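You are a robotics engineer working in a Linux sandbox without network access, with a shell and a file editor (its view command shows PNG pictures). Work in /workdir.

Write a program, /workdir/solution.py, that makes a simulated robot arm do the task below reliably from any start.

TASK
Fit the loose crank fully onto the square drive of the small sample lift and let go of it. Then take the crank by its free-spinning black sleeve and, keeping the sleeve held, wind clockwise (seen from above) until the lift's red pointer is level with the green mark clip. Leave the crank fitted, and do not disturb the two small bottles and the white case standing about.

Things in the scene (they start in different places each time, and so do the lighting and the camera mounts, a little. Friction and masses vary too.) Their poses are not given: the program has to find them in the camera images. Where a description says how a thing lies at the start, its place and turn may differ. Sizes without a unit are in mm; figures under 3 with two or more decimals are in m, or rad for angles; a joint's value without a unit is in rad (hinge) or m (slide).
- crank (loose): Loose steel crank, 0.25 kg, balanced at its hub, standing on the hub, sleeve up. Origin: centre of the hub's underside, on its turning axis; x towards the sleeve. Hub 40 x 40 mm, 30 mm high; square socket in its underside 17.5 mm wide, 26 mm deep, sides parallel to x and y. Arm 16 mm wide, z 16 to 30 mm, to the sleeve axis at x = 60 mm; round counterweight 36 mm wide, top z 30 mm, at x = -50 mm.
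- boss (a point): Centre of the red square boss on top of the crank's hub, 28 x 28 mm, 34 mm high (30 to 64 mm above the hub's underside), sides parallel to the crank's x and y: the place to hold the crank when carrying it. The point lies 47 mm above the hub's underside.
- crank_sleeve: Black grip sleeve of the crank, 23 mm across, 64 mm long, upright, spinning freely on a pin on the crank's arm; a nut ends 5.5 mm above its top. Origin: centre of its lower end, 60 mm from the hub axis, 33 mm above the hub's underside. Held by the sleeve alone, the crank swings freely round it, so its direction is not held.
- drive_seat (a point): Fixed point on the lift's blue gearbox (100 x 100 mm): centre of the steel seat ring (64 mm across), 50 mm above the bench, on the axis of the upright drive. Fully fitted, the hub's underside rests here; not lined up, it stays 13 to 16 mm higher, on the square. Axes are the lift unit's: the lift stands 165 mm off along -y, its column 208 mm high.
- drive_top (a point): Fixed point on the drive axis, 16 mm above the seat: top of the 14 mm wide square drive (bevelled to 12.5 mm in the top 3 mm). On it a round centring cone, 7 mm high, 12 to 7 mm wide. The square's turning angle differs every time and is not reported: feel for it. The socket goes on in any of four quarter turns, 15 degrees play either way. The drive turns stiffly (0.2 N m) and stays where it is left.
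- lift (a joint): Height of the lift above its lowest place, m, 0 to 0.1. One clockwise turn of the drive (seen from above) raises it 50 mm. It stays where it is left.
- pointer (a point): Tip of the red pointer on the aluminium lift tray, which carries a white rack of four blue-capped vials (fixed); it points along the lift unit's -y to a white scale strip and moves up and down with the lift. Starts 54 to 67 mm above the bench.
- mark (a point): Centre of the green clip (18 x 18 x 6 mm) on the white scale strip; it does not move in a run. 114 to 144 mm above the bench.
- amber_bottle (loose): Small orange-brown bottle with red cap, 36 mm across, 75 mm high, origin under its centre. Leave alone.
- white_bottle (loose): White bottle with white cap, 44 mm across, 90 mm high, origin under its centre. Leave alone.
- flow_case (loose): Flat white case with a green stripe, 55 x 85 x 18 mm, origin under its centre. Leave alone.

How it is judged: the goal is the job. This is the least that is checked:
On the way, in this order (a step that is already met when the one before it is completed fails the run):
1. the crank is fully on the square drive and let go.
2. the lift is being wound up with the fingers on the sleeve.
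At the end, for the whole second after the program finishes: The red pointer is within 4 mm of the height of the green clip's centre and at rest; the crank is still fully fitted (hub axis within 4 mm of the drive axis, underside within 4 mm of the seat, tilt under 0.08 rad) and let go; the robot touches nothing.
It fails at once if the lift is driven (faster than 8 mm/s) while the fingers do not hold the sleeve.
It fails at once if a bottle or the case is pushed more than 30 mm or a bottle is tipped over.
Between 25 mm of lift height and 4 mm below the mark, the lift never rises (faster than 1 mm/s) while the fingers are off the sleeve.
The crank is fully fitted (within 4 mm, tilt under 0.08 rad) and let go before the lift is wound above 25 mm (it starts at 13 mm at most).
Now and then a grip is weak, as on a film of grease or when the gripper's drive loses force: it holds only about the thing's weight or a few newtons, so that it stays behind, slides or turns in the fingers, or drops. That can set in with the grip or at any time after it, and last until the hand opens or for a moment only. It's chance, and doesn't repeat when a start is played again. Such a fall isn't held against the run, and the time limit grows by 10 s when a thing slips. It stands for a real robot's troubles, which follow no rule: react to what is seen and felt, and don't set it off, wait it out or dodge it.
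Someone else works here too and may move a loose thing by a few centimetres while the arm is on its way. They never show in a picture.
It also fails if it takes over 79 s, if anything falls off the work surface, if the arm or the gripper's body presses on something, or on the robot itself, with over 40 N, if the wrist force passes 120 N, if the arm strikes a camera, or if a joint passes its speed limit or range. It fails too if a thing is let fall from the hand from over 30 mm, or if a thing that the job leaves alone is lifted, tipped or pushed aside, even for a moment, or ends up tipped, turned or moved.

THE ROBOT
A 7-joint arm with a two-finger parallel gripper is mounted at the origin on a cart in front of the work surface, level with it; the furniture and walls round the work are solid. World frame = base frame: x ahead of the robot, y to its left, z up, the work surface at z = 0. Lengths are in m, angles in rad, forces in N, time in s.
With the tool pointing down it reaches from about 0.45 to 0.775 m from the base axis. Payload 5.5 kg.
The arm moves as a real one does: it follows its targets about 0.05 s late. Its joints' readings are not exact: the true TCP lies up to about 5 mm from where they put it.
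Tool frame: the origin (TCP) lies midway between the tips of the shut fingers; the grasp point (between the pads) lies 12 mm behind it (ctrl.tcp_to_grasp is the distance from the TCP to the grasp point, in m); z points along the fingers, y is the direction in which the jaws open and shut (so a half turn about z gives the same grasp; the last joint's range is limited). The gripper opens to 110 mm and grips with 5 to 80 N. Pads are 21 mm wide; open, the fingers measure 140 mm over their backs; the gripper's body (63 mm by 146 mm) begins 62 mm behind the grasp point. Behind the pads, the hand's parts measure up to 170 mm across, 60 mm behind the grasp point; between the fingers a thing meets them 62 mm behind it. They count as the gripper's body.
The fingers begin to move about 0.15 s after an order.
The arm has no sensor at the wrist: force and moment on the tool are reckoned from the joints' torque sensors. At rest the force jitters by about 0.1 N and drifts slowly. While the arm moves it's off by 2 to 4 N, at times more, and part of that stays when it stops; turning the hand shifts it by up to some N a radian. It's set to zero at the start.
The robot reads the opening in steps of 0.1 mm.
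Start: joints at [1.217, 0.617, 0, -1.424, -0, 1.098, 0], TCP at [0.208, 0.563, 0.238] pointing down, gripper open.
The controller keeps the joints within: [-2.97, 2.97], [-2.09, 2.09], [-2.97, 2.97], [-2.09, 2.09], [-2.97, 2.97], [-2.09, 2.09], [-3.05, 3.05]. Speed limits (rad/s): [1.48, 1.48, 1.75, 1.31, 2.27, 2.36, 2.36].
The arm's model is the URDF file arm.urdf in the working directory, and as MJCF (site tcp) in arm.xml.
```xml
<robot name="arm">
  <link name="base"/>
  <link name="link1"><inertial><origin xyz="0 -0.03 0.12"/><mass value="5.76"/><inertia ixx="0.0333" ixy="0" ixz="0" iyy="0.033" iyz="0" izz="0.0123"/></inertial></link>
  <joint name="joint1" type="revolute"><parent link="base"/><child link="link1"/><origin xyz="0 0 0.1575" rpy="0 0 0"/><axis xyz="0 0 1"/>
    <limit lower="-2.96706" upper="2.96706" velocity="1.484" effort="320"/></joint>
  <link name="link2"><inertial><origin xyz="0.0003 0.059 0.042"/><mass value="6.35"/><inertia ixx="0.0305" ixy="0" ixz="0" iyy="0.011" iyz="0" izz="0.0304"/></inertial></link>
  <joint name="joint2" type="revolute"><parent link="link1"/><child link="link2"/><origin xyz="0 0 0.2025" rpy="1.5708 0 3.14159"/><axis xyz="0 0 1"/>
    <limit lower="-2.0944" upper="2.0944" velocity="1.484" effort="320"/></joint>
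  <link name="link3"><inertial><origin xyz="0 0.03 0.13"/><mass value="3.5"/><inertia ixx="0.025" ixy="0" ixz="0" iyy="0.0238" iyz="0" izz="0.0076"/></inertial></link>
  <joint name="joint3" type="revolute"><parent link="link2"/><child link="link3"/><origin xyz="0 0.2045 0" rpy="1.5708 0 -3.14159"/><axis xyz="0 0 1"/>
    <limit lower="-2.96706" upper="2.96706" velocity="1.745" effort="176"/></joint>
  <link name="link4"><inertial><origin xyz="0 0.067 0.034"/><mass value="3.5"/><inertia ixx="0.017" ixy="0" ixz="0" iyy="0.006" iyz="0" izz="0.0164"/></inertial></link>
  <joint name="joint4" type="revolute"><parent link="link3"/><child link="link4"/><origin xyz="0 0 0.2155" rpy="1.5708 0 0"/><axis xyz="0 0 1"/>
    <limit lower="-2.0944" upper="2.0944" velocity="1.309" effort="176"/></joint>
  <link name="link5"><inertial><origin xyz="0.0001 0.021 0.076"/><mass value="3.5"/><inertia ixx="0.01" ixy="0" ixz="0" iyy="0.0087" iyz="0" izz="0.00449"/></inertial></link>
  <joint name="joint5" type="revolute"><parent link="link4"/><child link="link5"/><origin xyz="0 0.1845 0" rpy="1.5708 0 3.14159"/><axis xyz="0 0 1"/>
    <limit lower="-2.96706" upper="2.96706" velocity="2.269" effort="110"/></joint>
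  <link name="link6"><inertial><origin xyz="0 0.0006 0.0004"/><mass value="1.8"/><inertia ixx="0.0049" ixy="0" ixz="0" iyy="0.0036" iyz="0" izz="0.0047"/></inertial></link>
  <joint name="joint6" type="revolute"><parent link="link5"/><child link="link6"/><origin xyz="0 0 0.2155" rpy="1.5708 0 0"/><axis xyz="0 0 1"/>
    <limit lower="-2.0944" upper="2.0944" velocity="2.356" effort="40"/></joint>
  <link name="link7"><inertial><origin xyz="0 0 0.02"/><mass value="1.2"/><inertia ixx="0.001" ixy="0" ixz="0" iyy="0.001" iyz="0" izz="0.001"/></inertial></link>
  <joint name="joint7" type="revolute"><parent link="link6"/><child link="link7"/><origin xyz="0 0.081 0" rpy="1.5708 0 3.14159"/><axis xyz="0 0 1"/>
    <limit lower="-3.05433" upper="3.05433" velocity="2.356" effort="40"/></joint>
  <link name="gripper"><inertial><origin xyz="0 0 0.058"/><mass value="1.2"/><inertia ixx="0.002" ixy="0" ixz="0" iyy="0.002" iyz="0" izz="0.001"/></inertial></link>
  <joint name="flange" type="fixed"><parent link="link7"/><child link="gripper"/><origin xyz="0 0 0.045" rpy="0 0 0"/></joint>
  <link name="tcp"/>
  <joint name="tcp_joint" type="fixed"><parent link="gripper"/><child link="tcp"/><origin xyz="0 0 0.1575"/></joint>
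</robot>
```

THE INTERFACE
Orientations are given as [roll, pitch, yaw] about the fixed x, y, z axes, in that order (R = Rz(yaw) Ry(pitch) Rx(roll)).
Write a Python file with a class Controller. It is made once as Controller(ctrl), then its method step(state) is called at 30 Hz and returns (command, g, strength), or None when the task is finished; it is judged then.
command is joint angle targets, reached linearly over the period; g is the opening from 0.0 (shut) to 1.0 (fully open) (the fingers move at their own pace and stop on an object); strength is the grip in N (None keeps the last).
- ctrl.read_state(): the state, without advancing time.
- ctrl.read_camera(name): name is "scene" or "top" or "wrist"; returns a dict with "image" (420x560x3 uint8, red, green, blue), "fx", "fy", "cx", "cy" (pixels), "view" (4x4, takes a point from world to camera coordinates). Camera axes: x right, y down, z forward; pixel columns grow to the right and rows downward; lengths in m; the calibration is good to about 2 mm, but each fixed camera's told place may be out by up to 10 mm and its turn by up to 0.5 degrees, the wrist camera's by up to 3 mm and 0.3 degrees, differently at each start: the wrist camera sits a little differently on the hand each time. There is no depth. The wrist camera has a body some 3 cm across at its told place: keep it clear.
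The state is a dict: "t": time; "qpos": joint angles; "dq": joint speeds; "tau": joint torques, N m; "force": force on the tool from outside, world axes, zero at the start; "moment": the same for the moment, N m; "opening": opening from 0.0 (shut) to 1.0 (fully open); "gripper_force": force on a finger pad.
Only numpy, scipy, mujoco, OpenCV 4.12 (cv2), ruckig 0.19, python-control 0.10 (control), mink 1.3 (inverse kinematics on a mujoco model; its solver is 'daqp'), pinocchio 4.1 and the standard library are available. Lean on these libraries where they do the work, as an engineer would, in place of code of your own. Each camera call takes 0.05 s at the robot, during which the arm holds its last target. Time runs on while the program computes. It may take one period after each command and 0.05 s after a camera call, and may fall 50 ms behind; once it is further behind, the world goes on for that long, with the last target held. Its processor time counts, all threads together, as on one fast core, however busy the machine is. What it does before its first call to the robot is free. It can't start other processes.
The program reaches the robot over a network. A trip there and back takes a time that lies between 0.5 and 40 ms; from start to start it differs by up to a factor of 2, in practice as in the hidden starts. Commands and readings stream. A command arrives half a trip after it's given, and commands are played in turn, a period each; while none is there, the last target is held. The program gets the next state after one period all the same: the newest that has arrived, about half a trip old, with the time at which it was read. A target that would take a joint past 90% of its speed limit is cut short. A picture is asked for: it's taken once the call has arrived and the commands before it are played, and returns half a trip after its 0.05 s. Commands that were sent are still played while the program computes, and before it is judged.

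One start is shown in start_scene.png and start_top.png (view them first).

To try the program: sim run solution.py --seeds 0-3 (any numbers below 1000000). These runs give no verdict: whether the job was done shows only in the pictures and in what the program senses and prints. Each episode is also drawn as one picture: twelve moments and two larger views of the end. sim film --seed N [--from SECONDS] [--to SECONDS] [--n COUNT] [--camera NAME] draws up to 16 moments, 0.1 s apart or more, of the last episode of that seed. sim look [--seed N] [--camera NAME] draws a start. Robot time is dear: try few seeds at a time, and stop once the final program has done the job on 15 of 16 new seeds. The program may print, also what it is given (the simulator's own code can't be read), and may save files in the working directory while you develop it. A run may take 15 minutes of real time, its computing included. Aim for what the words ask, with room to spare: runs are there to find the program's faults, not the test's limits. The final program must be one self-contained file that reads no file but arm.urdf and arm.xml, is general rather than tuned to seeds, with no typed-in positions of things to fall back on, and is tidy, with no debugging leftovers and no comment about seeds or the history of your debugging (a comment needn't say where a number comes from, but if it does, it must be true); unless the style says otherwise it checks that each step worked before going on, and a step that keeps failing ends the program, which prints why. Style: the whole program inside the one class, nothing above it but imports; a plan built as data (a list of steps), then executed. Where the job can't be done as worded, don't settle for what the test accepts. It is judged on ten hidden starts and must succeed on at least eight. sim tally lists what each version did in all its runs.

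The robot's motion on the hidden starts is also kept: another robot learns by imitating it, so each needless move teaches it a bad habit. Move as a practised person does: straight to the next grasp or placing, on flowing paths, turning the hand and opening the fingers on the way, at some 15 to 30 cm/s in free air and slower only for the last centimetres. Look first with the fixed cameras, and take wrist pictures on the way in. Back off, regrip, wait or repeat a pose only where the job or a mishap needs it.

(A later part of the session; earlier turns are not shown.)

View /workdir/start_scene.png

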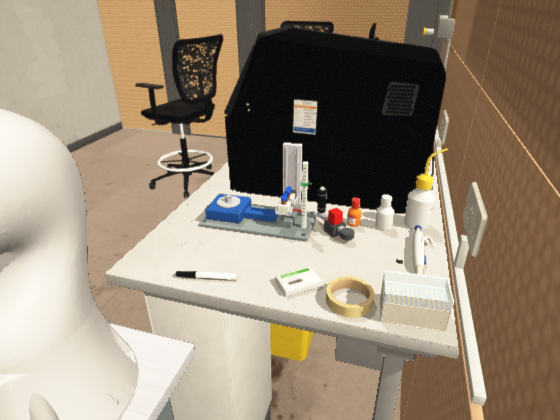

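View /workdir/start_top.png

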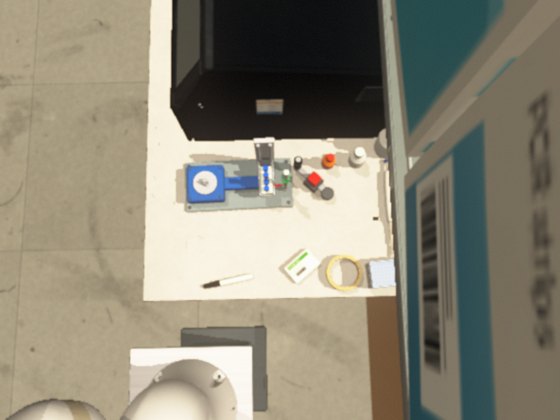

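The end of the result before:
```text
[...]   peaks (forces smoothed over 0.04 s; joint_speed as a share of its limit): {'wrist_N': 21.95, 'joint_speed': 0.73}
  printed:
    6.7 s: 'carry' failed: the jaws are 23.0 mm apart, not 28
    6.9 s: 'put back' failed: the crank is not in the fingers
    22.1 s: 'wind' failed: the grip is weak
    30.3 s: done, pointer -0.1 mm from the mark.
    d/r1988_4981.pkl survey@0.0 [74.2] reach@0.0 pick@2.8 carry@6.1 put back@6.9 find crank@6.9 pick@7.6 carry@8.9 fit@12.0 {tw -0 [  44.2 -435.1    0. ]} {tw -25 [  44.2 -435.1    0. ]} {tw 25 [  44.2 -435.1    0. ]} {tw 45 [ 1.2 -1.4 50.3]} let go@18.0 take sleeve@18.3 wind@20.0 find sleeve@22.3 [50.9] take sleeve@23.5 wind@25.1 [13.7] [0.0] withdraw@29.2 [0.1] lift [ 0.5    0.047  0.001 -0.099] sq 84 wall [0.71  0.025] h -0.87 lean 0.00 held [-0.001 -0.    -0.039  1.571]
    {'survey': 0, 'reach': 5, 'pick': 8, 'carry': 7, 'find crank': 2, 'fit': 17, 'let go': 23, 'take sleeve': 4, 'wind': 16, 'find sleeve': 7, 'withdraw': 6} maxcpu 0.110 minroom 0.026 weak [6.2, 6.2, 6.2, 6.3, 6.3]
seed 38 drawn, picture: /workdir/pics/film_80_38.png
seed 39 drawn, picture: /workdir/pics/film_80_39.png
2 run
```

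```bash
cd /workdir; sed -n '1,/the steps/p' solution.py; awk 'length>120' solution.py; python -m pyflakes solution.py 2>/dev/null; for n in $(grep -oE '\b[A-Z_]{4,}\b' solution.py | sort -u); do [ $(grep -c "\b$n\b" solution.py) = 1 ] && echo once $n; done
```

```text
import itertools

import cv2
import mink
import mujoco
import numpy as np
from ruckig import ControlInterface, InputParameter, Ruckig, Trajectory
from scipy.optimize import least_squares
from scipy.spatial.transform import Rotation


class Controller:
    """Fits the crank onto the lift's drive, then winds the pointer up to the mark.

    The hand points down, so its pose is [x, y, z, heading]: the TCP and the direction from the
    TCP to the wrist camera. The jaws move across the heading. On the sleeve the hand may also
    lean about the jaws' axis. The crank's pose is its origin and the direction of its sleeve.
    Units are m, rad, N and s.
    """

    DT = 1 / 30
    LAG = 0.05                  # of the arm behind its targets
    FULL_OPENING = 0.110
    ATTEMPTS = 4                # per step

    WRIST_LENGTH, WRIST_RADIUS = 0.271, 0.075      # from the grasp point to the wrist's centre; round it
    INNER_REACH = 0.415         # of the wrist from the base axis, at the height of winding

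    # Crank, in its own frame
    BOSS = ((-0.014, -0.014, 0.030), (0.014, 0.014, 0.064))
    BOSS_HEIGHT, BOSS_WIDTH, BOSS_ROUNDING = 0.047, 0.028, 0.0032
    THROW, SLEEVE_WIDTH, SLEEVE_TOP = 0.060, 0.023, 0.1025
    BOSS_HOLD, SLEEVE_HOLD = 0.053, 0.078      # heights of the grasp point
    PLAY = np.radians(24)       # either way: the socket's play and the give of the grip

    # Lift unit, in its own frame: origin on the bench under the drive axis
    SEAT, SEAT_RADIUS = 0.050, 0.032
    CONE_TOP = 0.023            # above the seat
    COLUMN = ((0.043, -0.187, 0.0), (0.068, -0.143, 0.208))
    TRAY = ((-0.050, -0.185, 0.0), (0.040, -0.145, 0.125))
    RAISED_VIALS = ((-0.042, -0.173, 0.0), (0.028, -0.157, 0.190))
    STRIP = ((-0.025, -0.221, 0.0), (-0.013, -0.209, 0.195))
    MARK_XY = (-0.019, -0.215)  # the pointer lies at the same x
    RISE_PER_RAD = 0.050 / (2 * np.pi)
    LEVEL = 0.0018              # pointer and mark count as level within this

    # Motion
    FREE_SPEED, ACCEL, RAMP_TIME = 0.28, 0.8, 0.16
    TURN_RADIUS = 0.16          # path length that one radian of heading counts for
    WIND_SPEED, WIND_ACCEL = 2.0, 4.0
    CLEAR_HEIGHT = 0.235        # what passes over the lift stays above this
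    ROOM = 0.018                # wanted round the hand
    JAW_GAP = 0.040             # when open: a finger then fits between the boss and the sleeve
    BOSS_GRIP, SLEEVE_GRIP = 35.0, 40.0
    FITTING_GRIP = 12.0         # light, so that the boss gives in the pads if the hub meets something

    def __init__(self, ctrl):
        self.ctrl = ctrl
        self.model = mujoco.MjModel.from_xml_path("arm.xml")
        self.model.jnt_range[:] *= 0.994
        self.arm = mink.Configuration(self.model)
        self.probe = mink.Configuration(self.model)
        self.tool_task = mink.FrameTask("tcp", "site", position_cost=1.0, orientation_cost=0.1)
        self.elbow_task = mink.PostureTask(self.model, cost=[0, 0, 0.05, 0, 0, 0, 0])
        self.elbow_task.set_target(np.zeros(7))
        self.limits = [mink.ConfigurationLimit(self.model)]

        # An action is a generator: it yields once per period and returns None, or why it failed.
        self.plan = [
            # step          action                  next           if it fails
            ("survey",      self.survey,            "reach",       "survey"),
            ("reach",       self.reach_over_lift,   "pick",        "find drive"),
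            ("pick",        self.pick_crank,        "carry",       "find crank"),
            ("carry",       self.carry_crank,       "fit",         "put back"),
            ("fit",         self.fit_crank,         "let go",      "put back"),
            ("let go",      self.release,           "take sleeve", "let go"),
            ("take sleeve", self.take_sleeve,       "wind",        "find sleeve"),
            ("wind",        self.wind,              "withdraw",    "find sleeve"),
            ("withdraw",    self.withdraw,          None,          "find sleeve"),
            # reached only after a mishap
            ("find drive",  self.find_drive_again,  "pick",        "find drive"),
            ("put back",    self.put_crank_back,    "pick",        "find crank"),
            ("find crank",  self.find_crank_again,  "pick",        None),
            ("find sleeve", self.find_sleeve_again, "take sleeve", "find crank"),
        ]

        self.state = ctrl.read_state()
        self.arm.update(self.state["qpos"])

        # What is being commanded
        self.pose, self.velocity = self.measured_pose(), np.zeros(4)
        self.lean = self.wanted_lean = 0.0      # positive moves the wrist along the heading
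        self.gap, self.grip = self.FULL_OPENING, self.BOSS_GRIP

        # What has been seen
        self.mount_error = np.zeros(3)          # of the wrist camera, in its own axes
        self.hand_view = None                   # from the hand's frame to the wrist camera's
        self.lift = self.crank = None           # poses
        self.wall = None                        # corner of the instrument behind the lift
        self.square = None                      # turn of the square drive
        self.shortfall = None                   # of the pointer below the mark
        self.held = None                        # the crank's pose in the hand's frame

        # What has been worked out from it
        self.grasp = self.fit_heading = self.winding_grips = None
        self.angle = None                       # of the sleeve round the drive
        self.slack = self.PLAY                  # how far the crank can turn clockwise before it drives

        self.job = self.execute()

    # ------------------------------------------------------------------ running the plan

    def step(self, state):
        self.state = state
        try:
            next(self.job)
        except StopIteration:
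            return None
        return self.solve_joints(), self.gap / self.FULL_OPENING, self.grip

    def execute(self):
        steps = {name: rest for name, *rest in self.plan}
        failures = dict.fromkeys(steps, 0)
        name = self.plan[0][0]
        while name is not None:
            action, then, otherwise = steps[name]
            problem = yield from action()
            if problem is None:
                name = then
                continue
            print(f"{self.state['t']:.1f} s: '{name}' failed: {problem}")
            yield from self.halt()
            failures[name] += 1
            if otherwise is None or failures[name] >= self.ATTEMPTS:
                print(f"Giving up at '{name}': {problem}.")
                return
            name = otherwise
        print(f"{self.state['t']:.1f} s: done, pointer {-1000 * self.shortfall:+.1f} mm from the mark.")

    # ------------------------------------------------------------------ geometry

    @staticmethod
    def wrap(angle, period=2 * np.pi):
        return (angle + period / 2) % period - period / 2

    @staticmethod
    def along(angle):
        return np.array([np.cos(angle), np.sin(angle), 0.0, 0.0])

    @staticmethod
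    def corners(box):
        return np.array(list(itertools.product(*zip(*box))))

    @staticmethod
    def place(points, pose):
        """Takes points from the upright frame at [x, y, z, turn], or from many such, to the world."""
        pose = np.asarray(pose)
        turn = Rotation.from_rotvec(pose[..., 3:4] * [0, 0, 1]).as_matrix()
        return np.asarray(points) @ turn.swapaxes(-1, -2) + pose[..., None, :3]

    @staticmethod
    def localise(points, pose):
        """Takes points from the world to the upright frame at [x, y, z, turn]."""
        c, s = np.cos(pose[3]), np.sin(pose[3])
        return (np.asarray(points) - pose[:3]) @ np.array([[c, -s, 0], [s, c, 0], [0, 0, 1]])

    @staticmethod
    def circle(radius, z, count=24):
        a = np.linspace(0, 2 * np.pi, count, endpoint=False)
        return np.c_[radius * np.cos(a), radius * np.sin(a), np.full(count, z)]

    @staticmethod
    def patch(x0, x1, half_width, z, spacing=0.008):
        xs = np.linspace(x0, x1, int((x1 - x0) / spacing) + 2)
        ys = np.linspace(-half_width, half_width, int(2 * half_width / spacing) + 2)
        return np.array(list(itertools.product(xs, ys, [z])))

    # ------------------------------------------------------------------ pictures

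    def look(self, camera):
        shot = dict(self.ctrl.read_camera(camera))
        shot["view"] = np.array(shot["view"])
        if camera == "wrist":
            shot["view"][:3, 3] -= self.mount_error
        return shot

    @staticmethod
    def project(shot, points):
        p = np.asarray(points) @ shot["view"][:3, :3].T + shot["view"][:3, 3]
        return p[..., :2] / p[..., 2:] * [shot["fx"], shot["fy"]] + [shot["cx"], shot["cy"]]

    @staticmethod
    def rays(shot, pixels):
        """The camera's position and the directions of the given pixels, in the world."""
        xy = (np.asarray(pixels, float) - [shot["cx"], shot["cy"]]) / [shot["fx"], shot["fy"]]
        turn = shot["view"][:3, :3]
        return -shot["view"][:3, 3] @ turn, xy @ turn[:2] + turn[2]

    def at_height(self, shot, pixel, z):
        eye, ray = self.rays(shot, pixel)
        return eye + ray * (z - eye[2]) / ray[2]

    @staticmethod
    def sample(channel, pixels):
        return cv2.remap(channel, pixels.astype(np.float32), None, cv2.INTER_LINEAR,
                         borderMode=cv2.BORDER_REPLICATE)

    @staticmethod
    def tint(shot, colour):
        """How far one colour stands out over the other two; much the same in light and shade."""
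        r, g, b = cv2.split(shot["image"].astype(np.float32))
        if colour == "red":
            return (r - g - abs(g - b)) / (r + 25)
        return (b - r) / (b + 25)

    @staticmethod
    def brightness(shot):
        return np.log(cv2.cvtColor(shot["image"], cv2.COLOR_RGB2GRAY).astype(np.float32) + 40)

    @staticmethod
    def outline(pixels):
        """Corners, sides and outward normals of the convex hull of some pixels."""
        hull = pixels[cv2.convexHull(pixels.astype(np.float32), returnPoints=False)[:, 0]]
        sides = np.concatenate([hull[1:], hull[:1]]) - hull
        return hull, sides, sides[:, ::-1] * [1, -1] / np.hypot(*sides.T)[:, None]

    def find_edges(self, channel, pixels, reach, count=64):
        """Points near the outline of `pixels` where `channel` falls most steeply outwards."""
        hull, sides, normals = self.outline(pixels)
        run = np.r_[0, np.cumsum(np.hypot(*sides.T))]
        s = np.linspace(0, run[-1], count, endpoint=False)
        i = np.searchsorted(run, s, "right") - 1
        base = hull[i] + sides[i] * ((s - run[i]) / np.diff(run)[i])[:, None]
        steps = np.arange(-reach - 1, reach + 1.1, 0.5)
        profile = self.sample(channel, base[:, None] + normals[i, None] * steps[:, None])
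        fall = profile[:, :-2] - profile[:, 2:]
        k = fall[:, 1:-1].argmax(1) + 1
        a, b, c = (fall[np.arange(count), k + j] for j in (-1, 0, 1))
        offset = steps[k + 1] + np.clip(0.25 * (a - c) / np.minimum(a - 2 * b + c, -1e-6), -0.5, 0.5)
        return (base + normals[i] * offset[:, None])[b > 0.06]

    def fit_outlines(self, shot, channel, bodies, guess, spread, reaches):
        """Fits the silhouettes of the convex `bodies(x)` to the edges in `channel`.

        Returns x and the share of the outline that lies on an edge.
        """
        guess, spread = np.array(guess, float), np.array(spread, float)
        scaled = np.zeros(len(guess))

        def misfit(scaled, edges):
            gaps = []
            for body, points in zip(bodies(guess + spread * scaled), edges):
                hull, _, normals = self.outline(self.project(shot, body))
                gaps.append((points @ normals.T - (hull * normals).sum(1)).max(1))
            return np.concatenate(gaps + [0.5 * scaled])

        for reach in reaches:
            edges = [self.find_edges(channel, self.project(shot, body), reach)
                     for body in bodies(guess + spread * scaled)]
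            fit = least_squares(misfit, scaled, args=(edges,), loss="cauchy",
                                f_scale=max(0.5, reach / 6), max_nfev=6, ftol=1e-3)
            scaled = fit.x
        return guess + spread * scaled, np.sum(abs(fit.fun[:-len(guess)]) < 1.2) / (64 * len(edges))

    # ------------------------------------------------------------------ finding things

    def calibrate_wrist_camera(self):
        """Finds how the camera sits on the hand from where the open pads show."""
        shot = self.look("wrist")
        shot["view"] = shot["view"] @ self.measured_tool() @ np.diag([-1, 1, -1, 1])
        half = self.opening() / 2
        pads = [self.corners(((-0.0102, side * half, 0.0), (0.0102, side * (half + 0.0027), 0.026))) for side in (-1, 1)]
        shift, share = self.fit_outlines(shot, -self.brightness(shot), lambda x: [pad - x for pad in pads],
                                         np.zeros(3), [0.003] * 3, (10, 4, 2))
        if share < 0.5:
            return False
        self.mount_error = shot["view"][:3, :3] @ shift
        self.hand_view = shot["view"]
        self.hand_view[:3, 3] -= self.mount_error
        return True

    def spot_lift(self, shot):
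        """The lift unit's pose in the top picture: a seat ring in a blue square, with a blue duct."""
        blue = self.tint(shot, "blue")
        contours, tree = cv2.findContours(np.uint8(blue > 0.25), cv2.RETR_CCOMP, cv2.CHAIN_APPROX_NONE)
        best = (0.9, None)
        for contour, links in zip(contours, tree[0] if contours else []):
            if links[3] < 0 or len(contour) < 30:
                continue
            centre = np.r_[self.at_height(shot, contour[:, 0].mean(0), self.SEAT)[:2], 0, 0]
            collar = self.project(shot, self.place(self.circle(0.042, self.SEAT), centre))
            best = max(best, (np.mean(self.sample(blue, collar[None]) > 0.25), centre), key=lambda b: b[0])
        lift = best[1]
        if lift is None:
            return None
        lift = self.measure_seat(shot, lift, (3, 2))
        if lift is None:
            return None
        duct = [[x, y, 0.035] for x in (-0.012, 0, 0.012) for y in (-0.08, -0.10, -0.12)]
        caps = [[x, -0.165, 0.100] for x in np.linspace(-0.038, 0.024, 16)]
        turns = np.radians(np.arange(-180, 180, 0.5))
        seen = self.sample(blue, self.project(shot, self.place(duct + caps, lift + np.outer(turns, [0, 0, 0, 1]))))
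        score = np.clip(seen.sum(1) - 0.8 * seen.sum(1).max(), 0, None)
        lift[3] = np.angle(score @ np.exp(1j * turns))
        return lift

    def measure_seat(self, shot, guess, reaches):
        """The lift unit's pose, moved so that the seat ring lies where the picture shows it."""
        ring = self.circle(self.SEAT_RADIUS, self.SEAT, 48)
        xy, share = self.fit_outlines(shot, -self.tint(shot, "blue"), lambda x: [ring + [*x, 0]],
                                      guess[:2], [0.01] * 2, reaches)
< truncated lines 312-366 >
...y=lambda b: b[0])
        return best[1]

    def measure_boss(self, shot, guess, spread, reaches=(12, 3)):
        """The crank's [x, y, z, turn, pitch] from the boss's outline, or None if that fits badly."""
        low, high = np.array(self.BOSS)
        insets = self.BOSS_ROUNDING * np.r_[1 - np.eye(3), 0.3 + 0.7 * np.eye(3)]
        boss = np.concatenate([self.corners((low + inset, high - inset)) for inset in insets])

        def bodies(x):
            return [self.place(boss @ Rotation.from_rotvec([0, x[4], 0]).as_matrix().T, x)]

        crank, share = self.fit_outlines(shot, self.tint(shot, "red"), bodies, np.r_[guess, 0], spread, reaches)
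        return crank if share > 0.6 else None

    def measure_shortfall(self, shot):
        """How far the pointer is below the mark in a scene picture, or None if either is hidden."""
        heights, across = np.arange(0.025, 0.175, 0.001), np.arange(-0.250, -0.155, 0.001)
        sheet = self.place([[self.MARK_XY[0], y, 0] for y in across], self.lift + np.outer(heights, [0, 0, 1, 0]))
        r, g, b = cv2.split(self.sample(shot["image"].astype(np.float32), self.project(shot, sheet)))

        def thin_bar(colour, allowed):
            """The centre [y, z] of the strongest thin level bar of the colour."""
            level = cv2.blur(colour, (9, 3))
            ridge = allowed * (level - np.maximum(np.roll(level, 8, 0), np.roll(level, -8, 0)).clip(0))
            row, column = np.unravel_index(ridge.argmax(), ridge.shape)
            if ridge.max() < 20:
                return None
            near = (abs(heights - heights[row])[:, None] < 0.012) & (abs(across - across[column]) < 0.020)
            weights = near * np.clip(colour / level[row, column] - 0.25, 0, 0.6)
            return np.array([weights.sum(0) @ across, weights.sum(1) @ heights]) / weights.sum()

        mark = thin_bar(g - np.maximum(r, b), heights[:, None] > 0.09)
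        pointer = None if mark is None else thin_bar(r - g - 2 * abs(g - b), abs(across - mark[0] - 0.021) < 0.009)
        return None if pointer is None else mark[1] - self.clip_bias(shot, mark[1]) - pointer[1]

    def clip_bias(self, shot, z):
        """By how much the part of the clip that the strip leaves visible appears above its centre."""
        centre = np.array([*self.MARK_XY, z])
        offsets = np.array(list(itertools.product([0], *[np.arange(-0.016, 0.0161, 0.0005)] * 2)))
        eye = self.localise(self.rays(shot, [0, 0])[0], self.lift)

        def entry(box):
            t = (np.array(box)[:, None] - eye) / (centre + offsets - eye)
            near, far = t.min(0).max(1), t.max(0).min(1)
            return np.where(near < far, near, np.inf)

        half = np.array([0.009, 0.009, 0.003])
        return offsets[entry((centre - half, centre + half)) < entry(self.STRIP), 2].mean()

    # ------------------------------------------------------------------ the arm

    def opening(self):
        return self.state["opening"] * self.FULL_OPENING

    def measured_tool(self):
        self.probe.update(self.state["qpos"])
        return self.probe.get_transform_frame_to_world("tcp", "site").as_matrix()

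    def measured_pose(self):
        tool = self.measured_tool()
        return np.r_[tool[:3, 3], np.arctan2(-tool[1, 0], -tool[0, 0])]

    def solve_joints(self):
        """Joint targets for self.pose, with the hand leaning about its grasp point."""
        self.lean += np.clip(0.3 * (self.wanted_lean - self.lean), -0.008, 0.008)
        turn = mink.SO3.from_rpy_radians(np.pi, -self.lean, self.pose[3] + np.pi)
        back = self.ctrl.tcp_to_grasp
        tcp = self.pose[:3] + [0, 0, back] + turn.apply(np.array([0, 0, back]))
        self.tool_task.set_target(mink.SE3.from_rotation_and_translation(turn, tcp))
        for _ in range(2):
            speeds = mink.solve_ik(self.arm, [self.tool_task, self.elbow_task], self.DT, "daqp",
                                   damping=1e-6, limits=self.limits)
            self.arm.integrate_inplace(speeds, self.DT)
        return self.arm.q.copy()

    @staticmethod
    def within_wrist_range(poses, margin=0.08):
        return np.all(abs(poses[..., 3] - np.arctan2(poses[..., 1], poses[..., 0])) < 3.03 - margin)

    def clearance(self, poses, held=None, lean=0.0, raised=False):
        """The least room that the hand, and a crank held at `held`, have at any of the poses."""
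        parts = [self.patch(-0.011, 0.011, self.JAW_GAP / 2 + 0.015, 0.0),     # fingers
                 self.patch(-0.032, 0.032, 0.075, 0.073),                      # body
                 self.patch(0.063, 0.095, 0.016, 0.120)]                       # camera
        if held is not None:
            parts.append(self.place(self.patch(-0.068, 0.072, 0.020, 0.0), held))
        points = self.place(Rotation.from_rotvec([0, lean, 0]).apply(np.concatenate(parts)), poses).reshape(-1, 3)
        room = np.maximum(self.wall[0] - points[:, 0], points[:, 1] - self.wall[1]).min()
        points = self.localise(points, self.lift).T.copy()
        for box in (self.COLUMN, self.STRIP, self.RAISED_VIALS if raised else self.TRAY):
            low, high = np.array(box)[..., None]
            room = min(room, np.maximum(low - points, points - high).max(0).min())
        return room

    def rounded_path(self, waypoints, radius):
        """Poses from the present one through the waypoints, with round corners."""
        scale = np.array([1, 1, 1, self.TURN_RADIUS])
        knots = [self.pose * scale] + [point * scale for point in waypoints]
        speed = np.linalg.norm(self.velocity * scale)
        if speed > 0.02:    # go on in the present direction at first
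            lead = min(0.25 * speed, 0.4 * np.linalg.norm(knots[1] - knots[0]))
            knots.insert(1, knots[0] + self.velocity * scale / speed * lead)
        knots = knots[:1] + [b for a, b in zip(knots, knots[1:]) if np.linalg.norm(b - a) > 1e-5]
        legs = np.diff(knots, axis=0)
        lengths = np.linalg.norm(legs, axis=1)
        u = np.linspace(0, 1, 400)[:, None]
        path = [knots[:1]]
        for i in range(1, len(legs)):
            before = min(radius / lengths[i - 1], 0.99 if i == 1 else 0.49) * legs[i - 1]
            after = min(radius / lengths[i], 0.99 if i == len(legs) - 1 else 0.49) * legs[i]
            path.append(knots[i] - (1 - u) ** 2 * before + u ** 2 * after)
        path = np.concatenate(path + [knots[-1:]])
        run = np.r_[0, np.cumsum(np.linalg.norm(np.diff(path, axis=0), axis=1))]
        s = np.linspace(0, run[-1], int(run[-1] / 0.001) + 3)
        return s, np.array([np.interp(s, run, axis) for axis in path.T]).T / scale

    def widest_corner(self, waypoints, held=None):
        """The largest corner radius that keeps the path clear of the lift."""
        for radius in (0.12, 0.09, 0.06, 0.04):
            _, path = self.rounded_path(waypoints, radius)
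            if self.clearance(path[::25], held) > min(self.ROOM, self.clearance(path[[0, -1]], held) - 0.002):
                return radius
        return 0.02

    def profile(self, speed, accel):
        """A jerk-limited generator for one coordinate that starts at zero and rises."""
        ruckig, motion, trajectory = Ruckig(1), InputParameter(1), Trajectory(1)
        motion.current_position, motion.current_velocity, motion.current_acceleration = [0.0], [speed], [0.0]
        motion.max_velocity, motion.max_acceleration, motion.max_jerk = [10.0], [accel], [accel / self.RAMP_TIME]

        def advance(goal, cruise, stop=True):
            """One period at the cruising speed or, if that is slower, of stopping at the goal."""
            options = []
            for interface, target in [(ControlInterface.Velocity, cruise), (ControlInterface.Position, 0.0)][:1 + stop]:
                motion.control_interface, motion.target_position, motion.target_velocity = interface, [goal], [target]
                ruckig.calculate(motion, trajectory)
                options.append(trajectory.at_time(self.DT))
            state = min(options, key=lambda option: option[1][0])
            motion.current_position, motion.current_velocity, motion.current_acceleration = state
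            return min(state[0][0], goal), state[0][0] > goal - 2e-5

        return advance

    def go_to(self, pose):
        self.velocity, self.pose = (pose - self.pose) / self.DT, pose
        yield

    def move(self, waypoints, radius=0.05, slow=None, stop=True, until=lambda: None):
        """Follows a rounded path, keeping to the speed slow[1] where it passes the pose slow[0].

        Breaks off, still moving, with the first result that `until` gives.
        """
        scale = np.array([1, 1, 1, self.TURN_RADIUS])
        s, path = self.rounded_path(waypoints, radius)
        if s[-1] < 1e-4:
            return None
        bend = np.linalg.norm(np.gradient(np.gradient(path * scale, s, axis=0), s, axis=0), axis=1)
        limit = np.clip(np.sqrt(self.ACCEL / (bend + 1e-6)), 0.05, self.FREE_SPEED)
        if slow is not None:
            there = abs(s - s[np.linalg.norm((path - slow[0])[:, :3], axis=1).argmin()]) < 0.15 * slow[1]
            limit[there] = np.minimum(limit[there], slow[1])
        limit = np.sqrt(np.minimum.accumulate((limit ** 2 + self.ACCEL * s)[::-1])[::-1] - self.ACCEL * s)
        advance = self.profile(np.linalg.norm(self.velocity * scale), self.ACCEL)
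        done, arrived = 0.0, False
        while not arrived:
            ahead = done + 0.7 * self.RAMP_TIME * np.linalg.norm(self.velocity * scale)
            done, arrived = advance(s[-1], np.interp([done, ahead], s, limit).min(), stop)
            yield from self.go_to(np.array([np.interp(done, s, axis) for axis in path.T]))
            result = until()
            if result:
                return result
        self.velocity *= not stop
        return None

    def halt(self):
        while np.abs(self.velocity).max() > 0.005:
            yield from self.go_to(self.pose + 0.6 * self.velocity * self.DT)
        self.velocity = np.zeros(4)

    def pause(self, seconds):
        self.velocity = np.zeros(4)
        for _ in range(round(seconds / self.DT)):
            yield

    def close_on(self, width, grip):
        """Shuts the fingers on something of the given width; returns what is wrong, if anything."""
        for again in (False, True):
            if again:
                yield from self.release()
            self.gap, self.grip = 0.0, grip
            for _ in range(15):
                yield
                if self.grip_fault(width) is None:
                    break
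            yield from self.pause(0.07)
            if not (self.holds(width) and self.grip_is_weak()):
                break
        return self.grip_fault(width)

    def release(self):
        self.gap = self.JAW_GAP
        for _ in range(30):
            if self.opening() > self.JAW_GAP - 0.005:
                return None
            yield
        return "the jaws do not open"

    def holds(self, width):
        return abs(self.opening() - width) < 0.003

    def grip_is_weak(self):
        return self.state["gripper_force"] < 0.4 * self.grip

    def grip_fault(self, width):
        if not self.holds(width):
            return f"the jaws are {1000 * self.opening():.1f} mm apart, not {1000 * width:.0f}"
        return "the grip is weak" if self.grip_is_weak() else None

    def force(self):
        return np.array(self.state["force"])

    # ------------------------------------------------------------------ choosing the hand's heading

    def boss_grasp(self, spare=0.0):
        """The hand's pose on the boss, if possible with `spare` room in case the crank is moved.

        Jaws that work along the crank's arm stay within its outline, and so clear of any bottle beside it.
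        """
        z = self.crank[2] + self.BOSS_HOLD - self.ctrl.tcp_to_grasp
        nearest = self.pose[3] + self.wrap(self.crank[3] - self.pose[3], np.pi / 2)
        bearing = np.arctan2(self.crank[1], self.crank[0])

        def cost(pose):
            room, jaws_across_arm = self.clearance(pose), abs(np.cos(pose[3] - self.crank[3]))
            return (5000 * max(0.0, 0.006 - room) + 100 * max(0.0, spare - room) + 10 * jaws_across_arm
                    + abs(pose[3] - self.pose[3]) + 0.5 * abs(pose[3] - bearing))

        poses = [np.r_[self.crank[:2], z, nearest + k * np.pi / 2] for k in range(-4, 5)]
        return min(filter(self.within_wrist_range, poses), key=cost)

    def sleeve_pose(self, angle, heading):
        z = self.lift[2] + self.SEAT + self.SLEEVE_HOLD - self.ctrl.tcp_to_grasp
        return np.r_[self.lift[:2], z, heading] + self.THROW * self.along(angle)

    def rate_winding_grips(self):
        """Rows of [heading, lean, cost]: how well the hand can go right round the drive in each attitude.

        The lean keeps the wrist within the arm's inner reach and off the instrument.
        """
        circle = np.array([self.sleeve_pose(angle, 0.0) for angle in np.radians(np.arange(0, 360, 20))])
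        leans = np.linspace(-0.2, 0.2, 41)
        grips = []
        for heading in np.radians(np.arange(-200, 200, 10)):
            poses = circle + [0, 0, 0, heading]
            if not self.within_wrist_range(poses):
                continue
            wrists = poses[:, :2] + self.WRIST_LENGTH * np.sin(leans)[:, None, None] * self.along(heading)[:2]
            too_near = (self.INNER_REACH - np.linalg.norm(wrists, axis=2).min(1)).clip(0)
            too_far = (wrists[..., 0].max(1) + self.WRIST_RADIUS - self.wall[0]).clip(0)
            strain = 150 * (too_near + too_far) + 3 * abs(leans)
            lean = leans[strain.argmin()]
            lack = max(0.0, self.ROOM - self.clearance(poses, lean=lean, raised=True))
            grips.append([heading, lean, strain.min() + 150 * lack + 40000 * lack ** 2])
        return np.array(grips)

    def winding_grip(self, heading):
        """The best [heading, lean, cost] for winding, counting the turn from the given heading as cost."""
        grips = self.winding_grips + np.outer(abs(self.winding_grips[:, 0] - heading), [0, 0, 1])
        return grips[grips[:, 2].argmin()]

    def fitting_heading(self):
        """Of the headings at which the socket matches the square, the best for carrying and winding."""
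        nearest = self.pose[3] + self.wrap(self.square - self.pose[3], np.pi / 2)
        headings = [heading for heading in nearest + np.arange(-4, 5) * np.pi / 2
                    if self.within_wrist_range(np.r_[self.lift[:3], heading], margin=0.5)]
        return min(headings, key=lambda heading: 0.7 * abs(heading - self.pose[3]) + self.winding_grip(heading)[2])

    # ------------------------------------------------------------------ the steps
        pads = [self.corners(((-0.0102, side * half, 0.0), (0.0102, side * (half + 0.0027), 0.026))) for side in (-1, 1)]
once BORDER_REPLICATE
once CC_STAT_AREA
once CHAIN_APPROX_NONE
once INTER_LINEAR
once RETR_CCOMP
```

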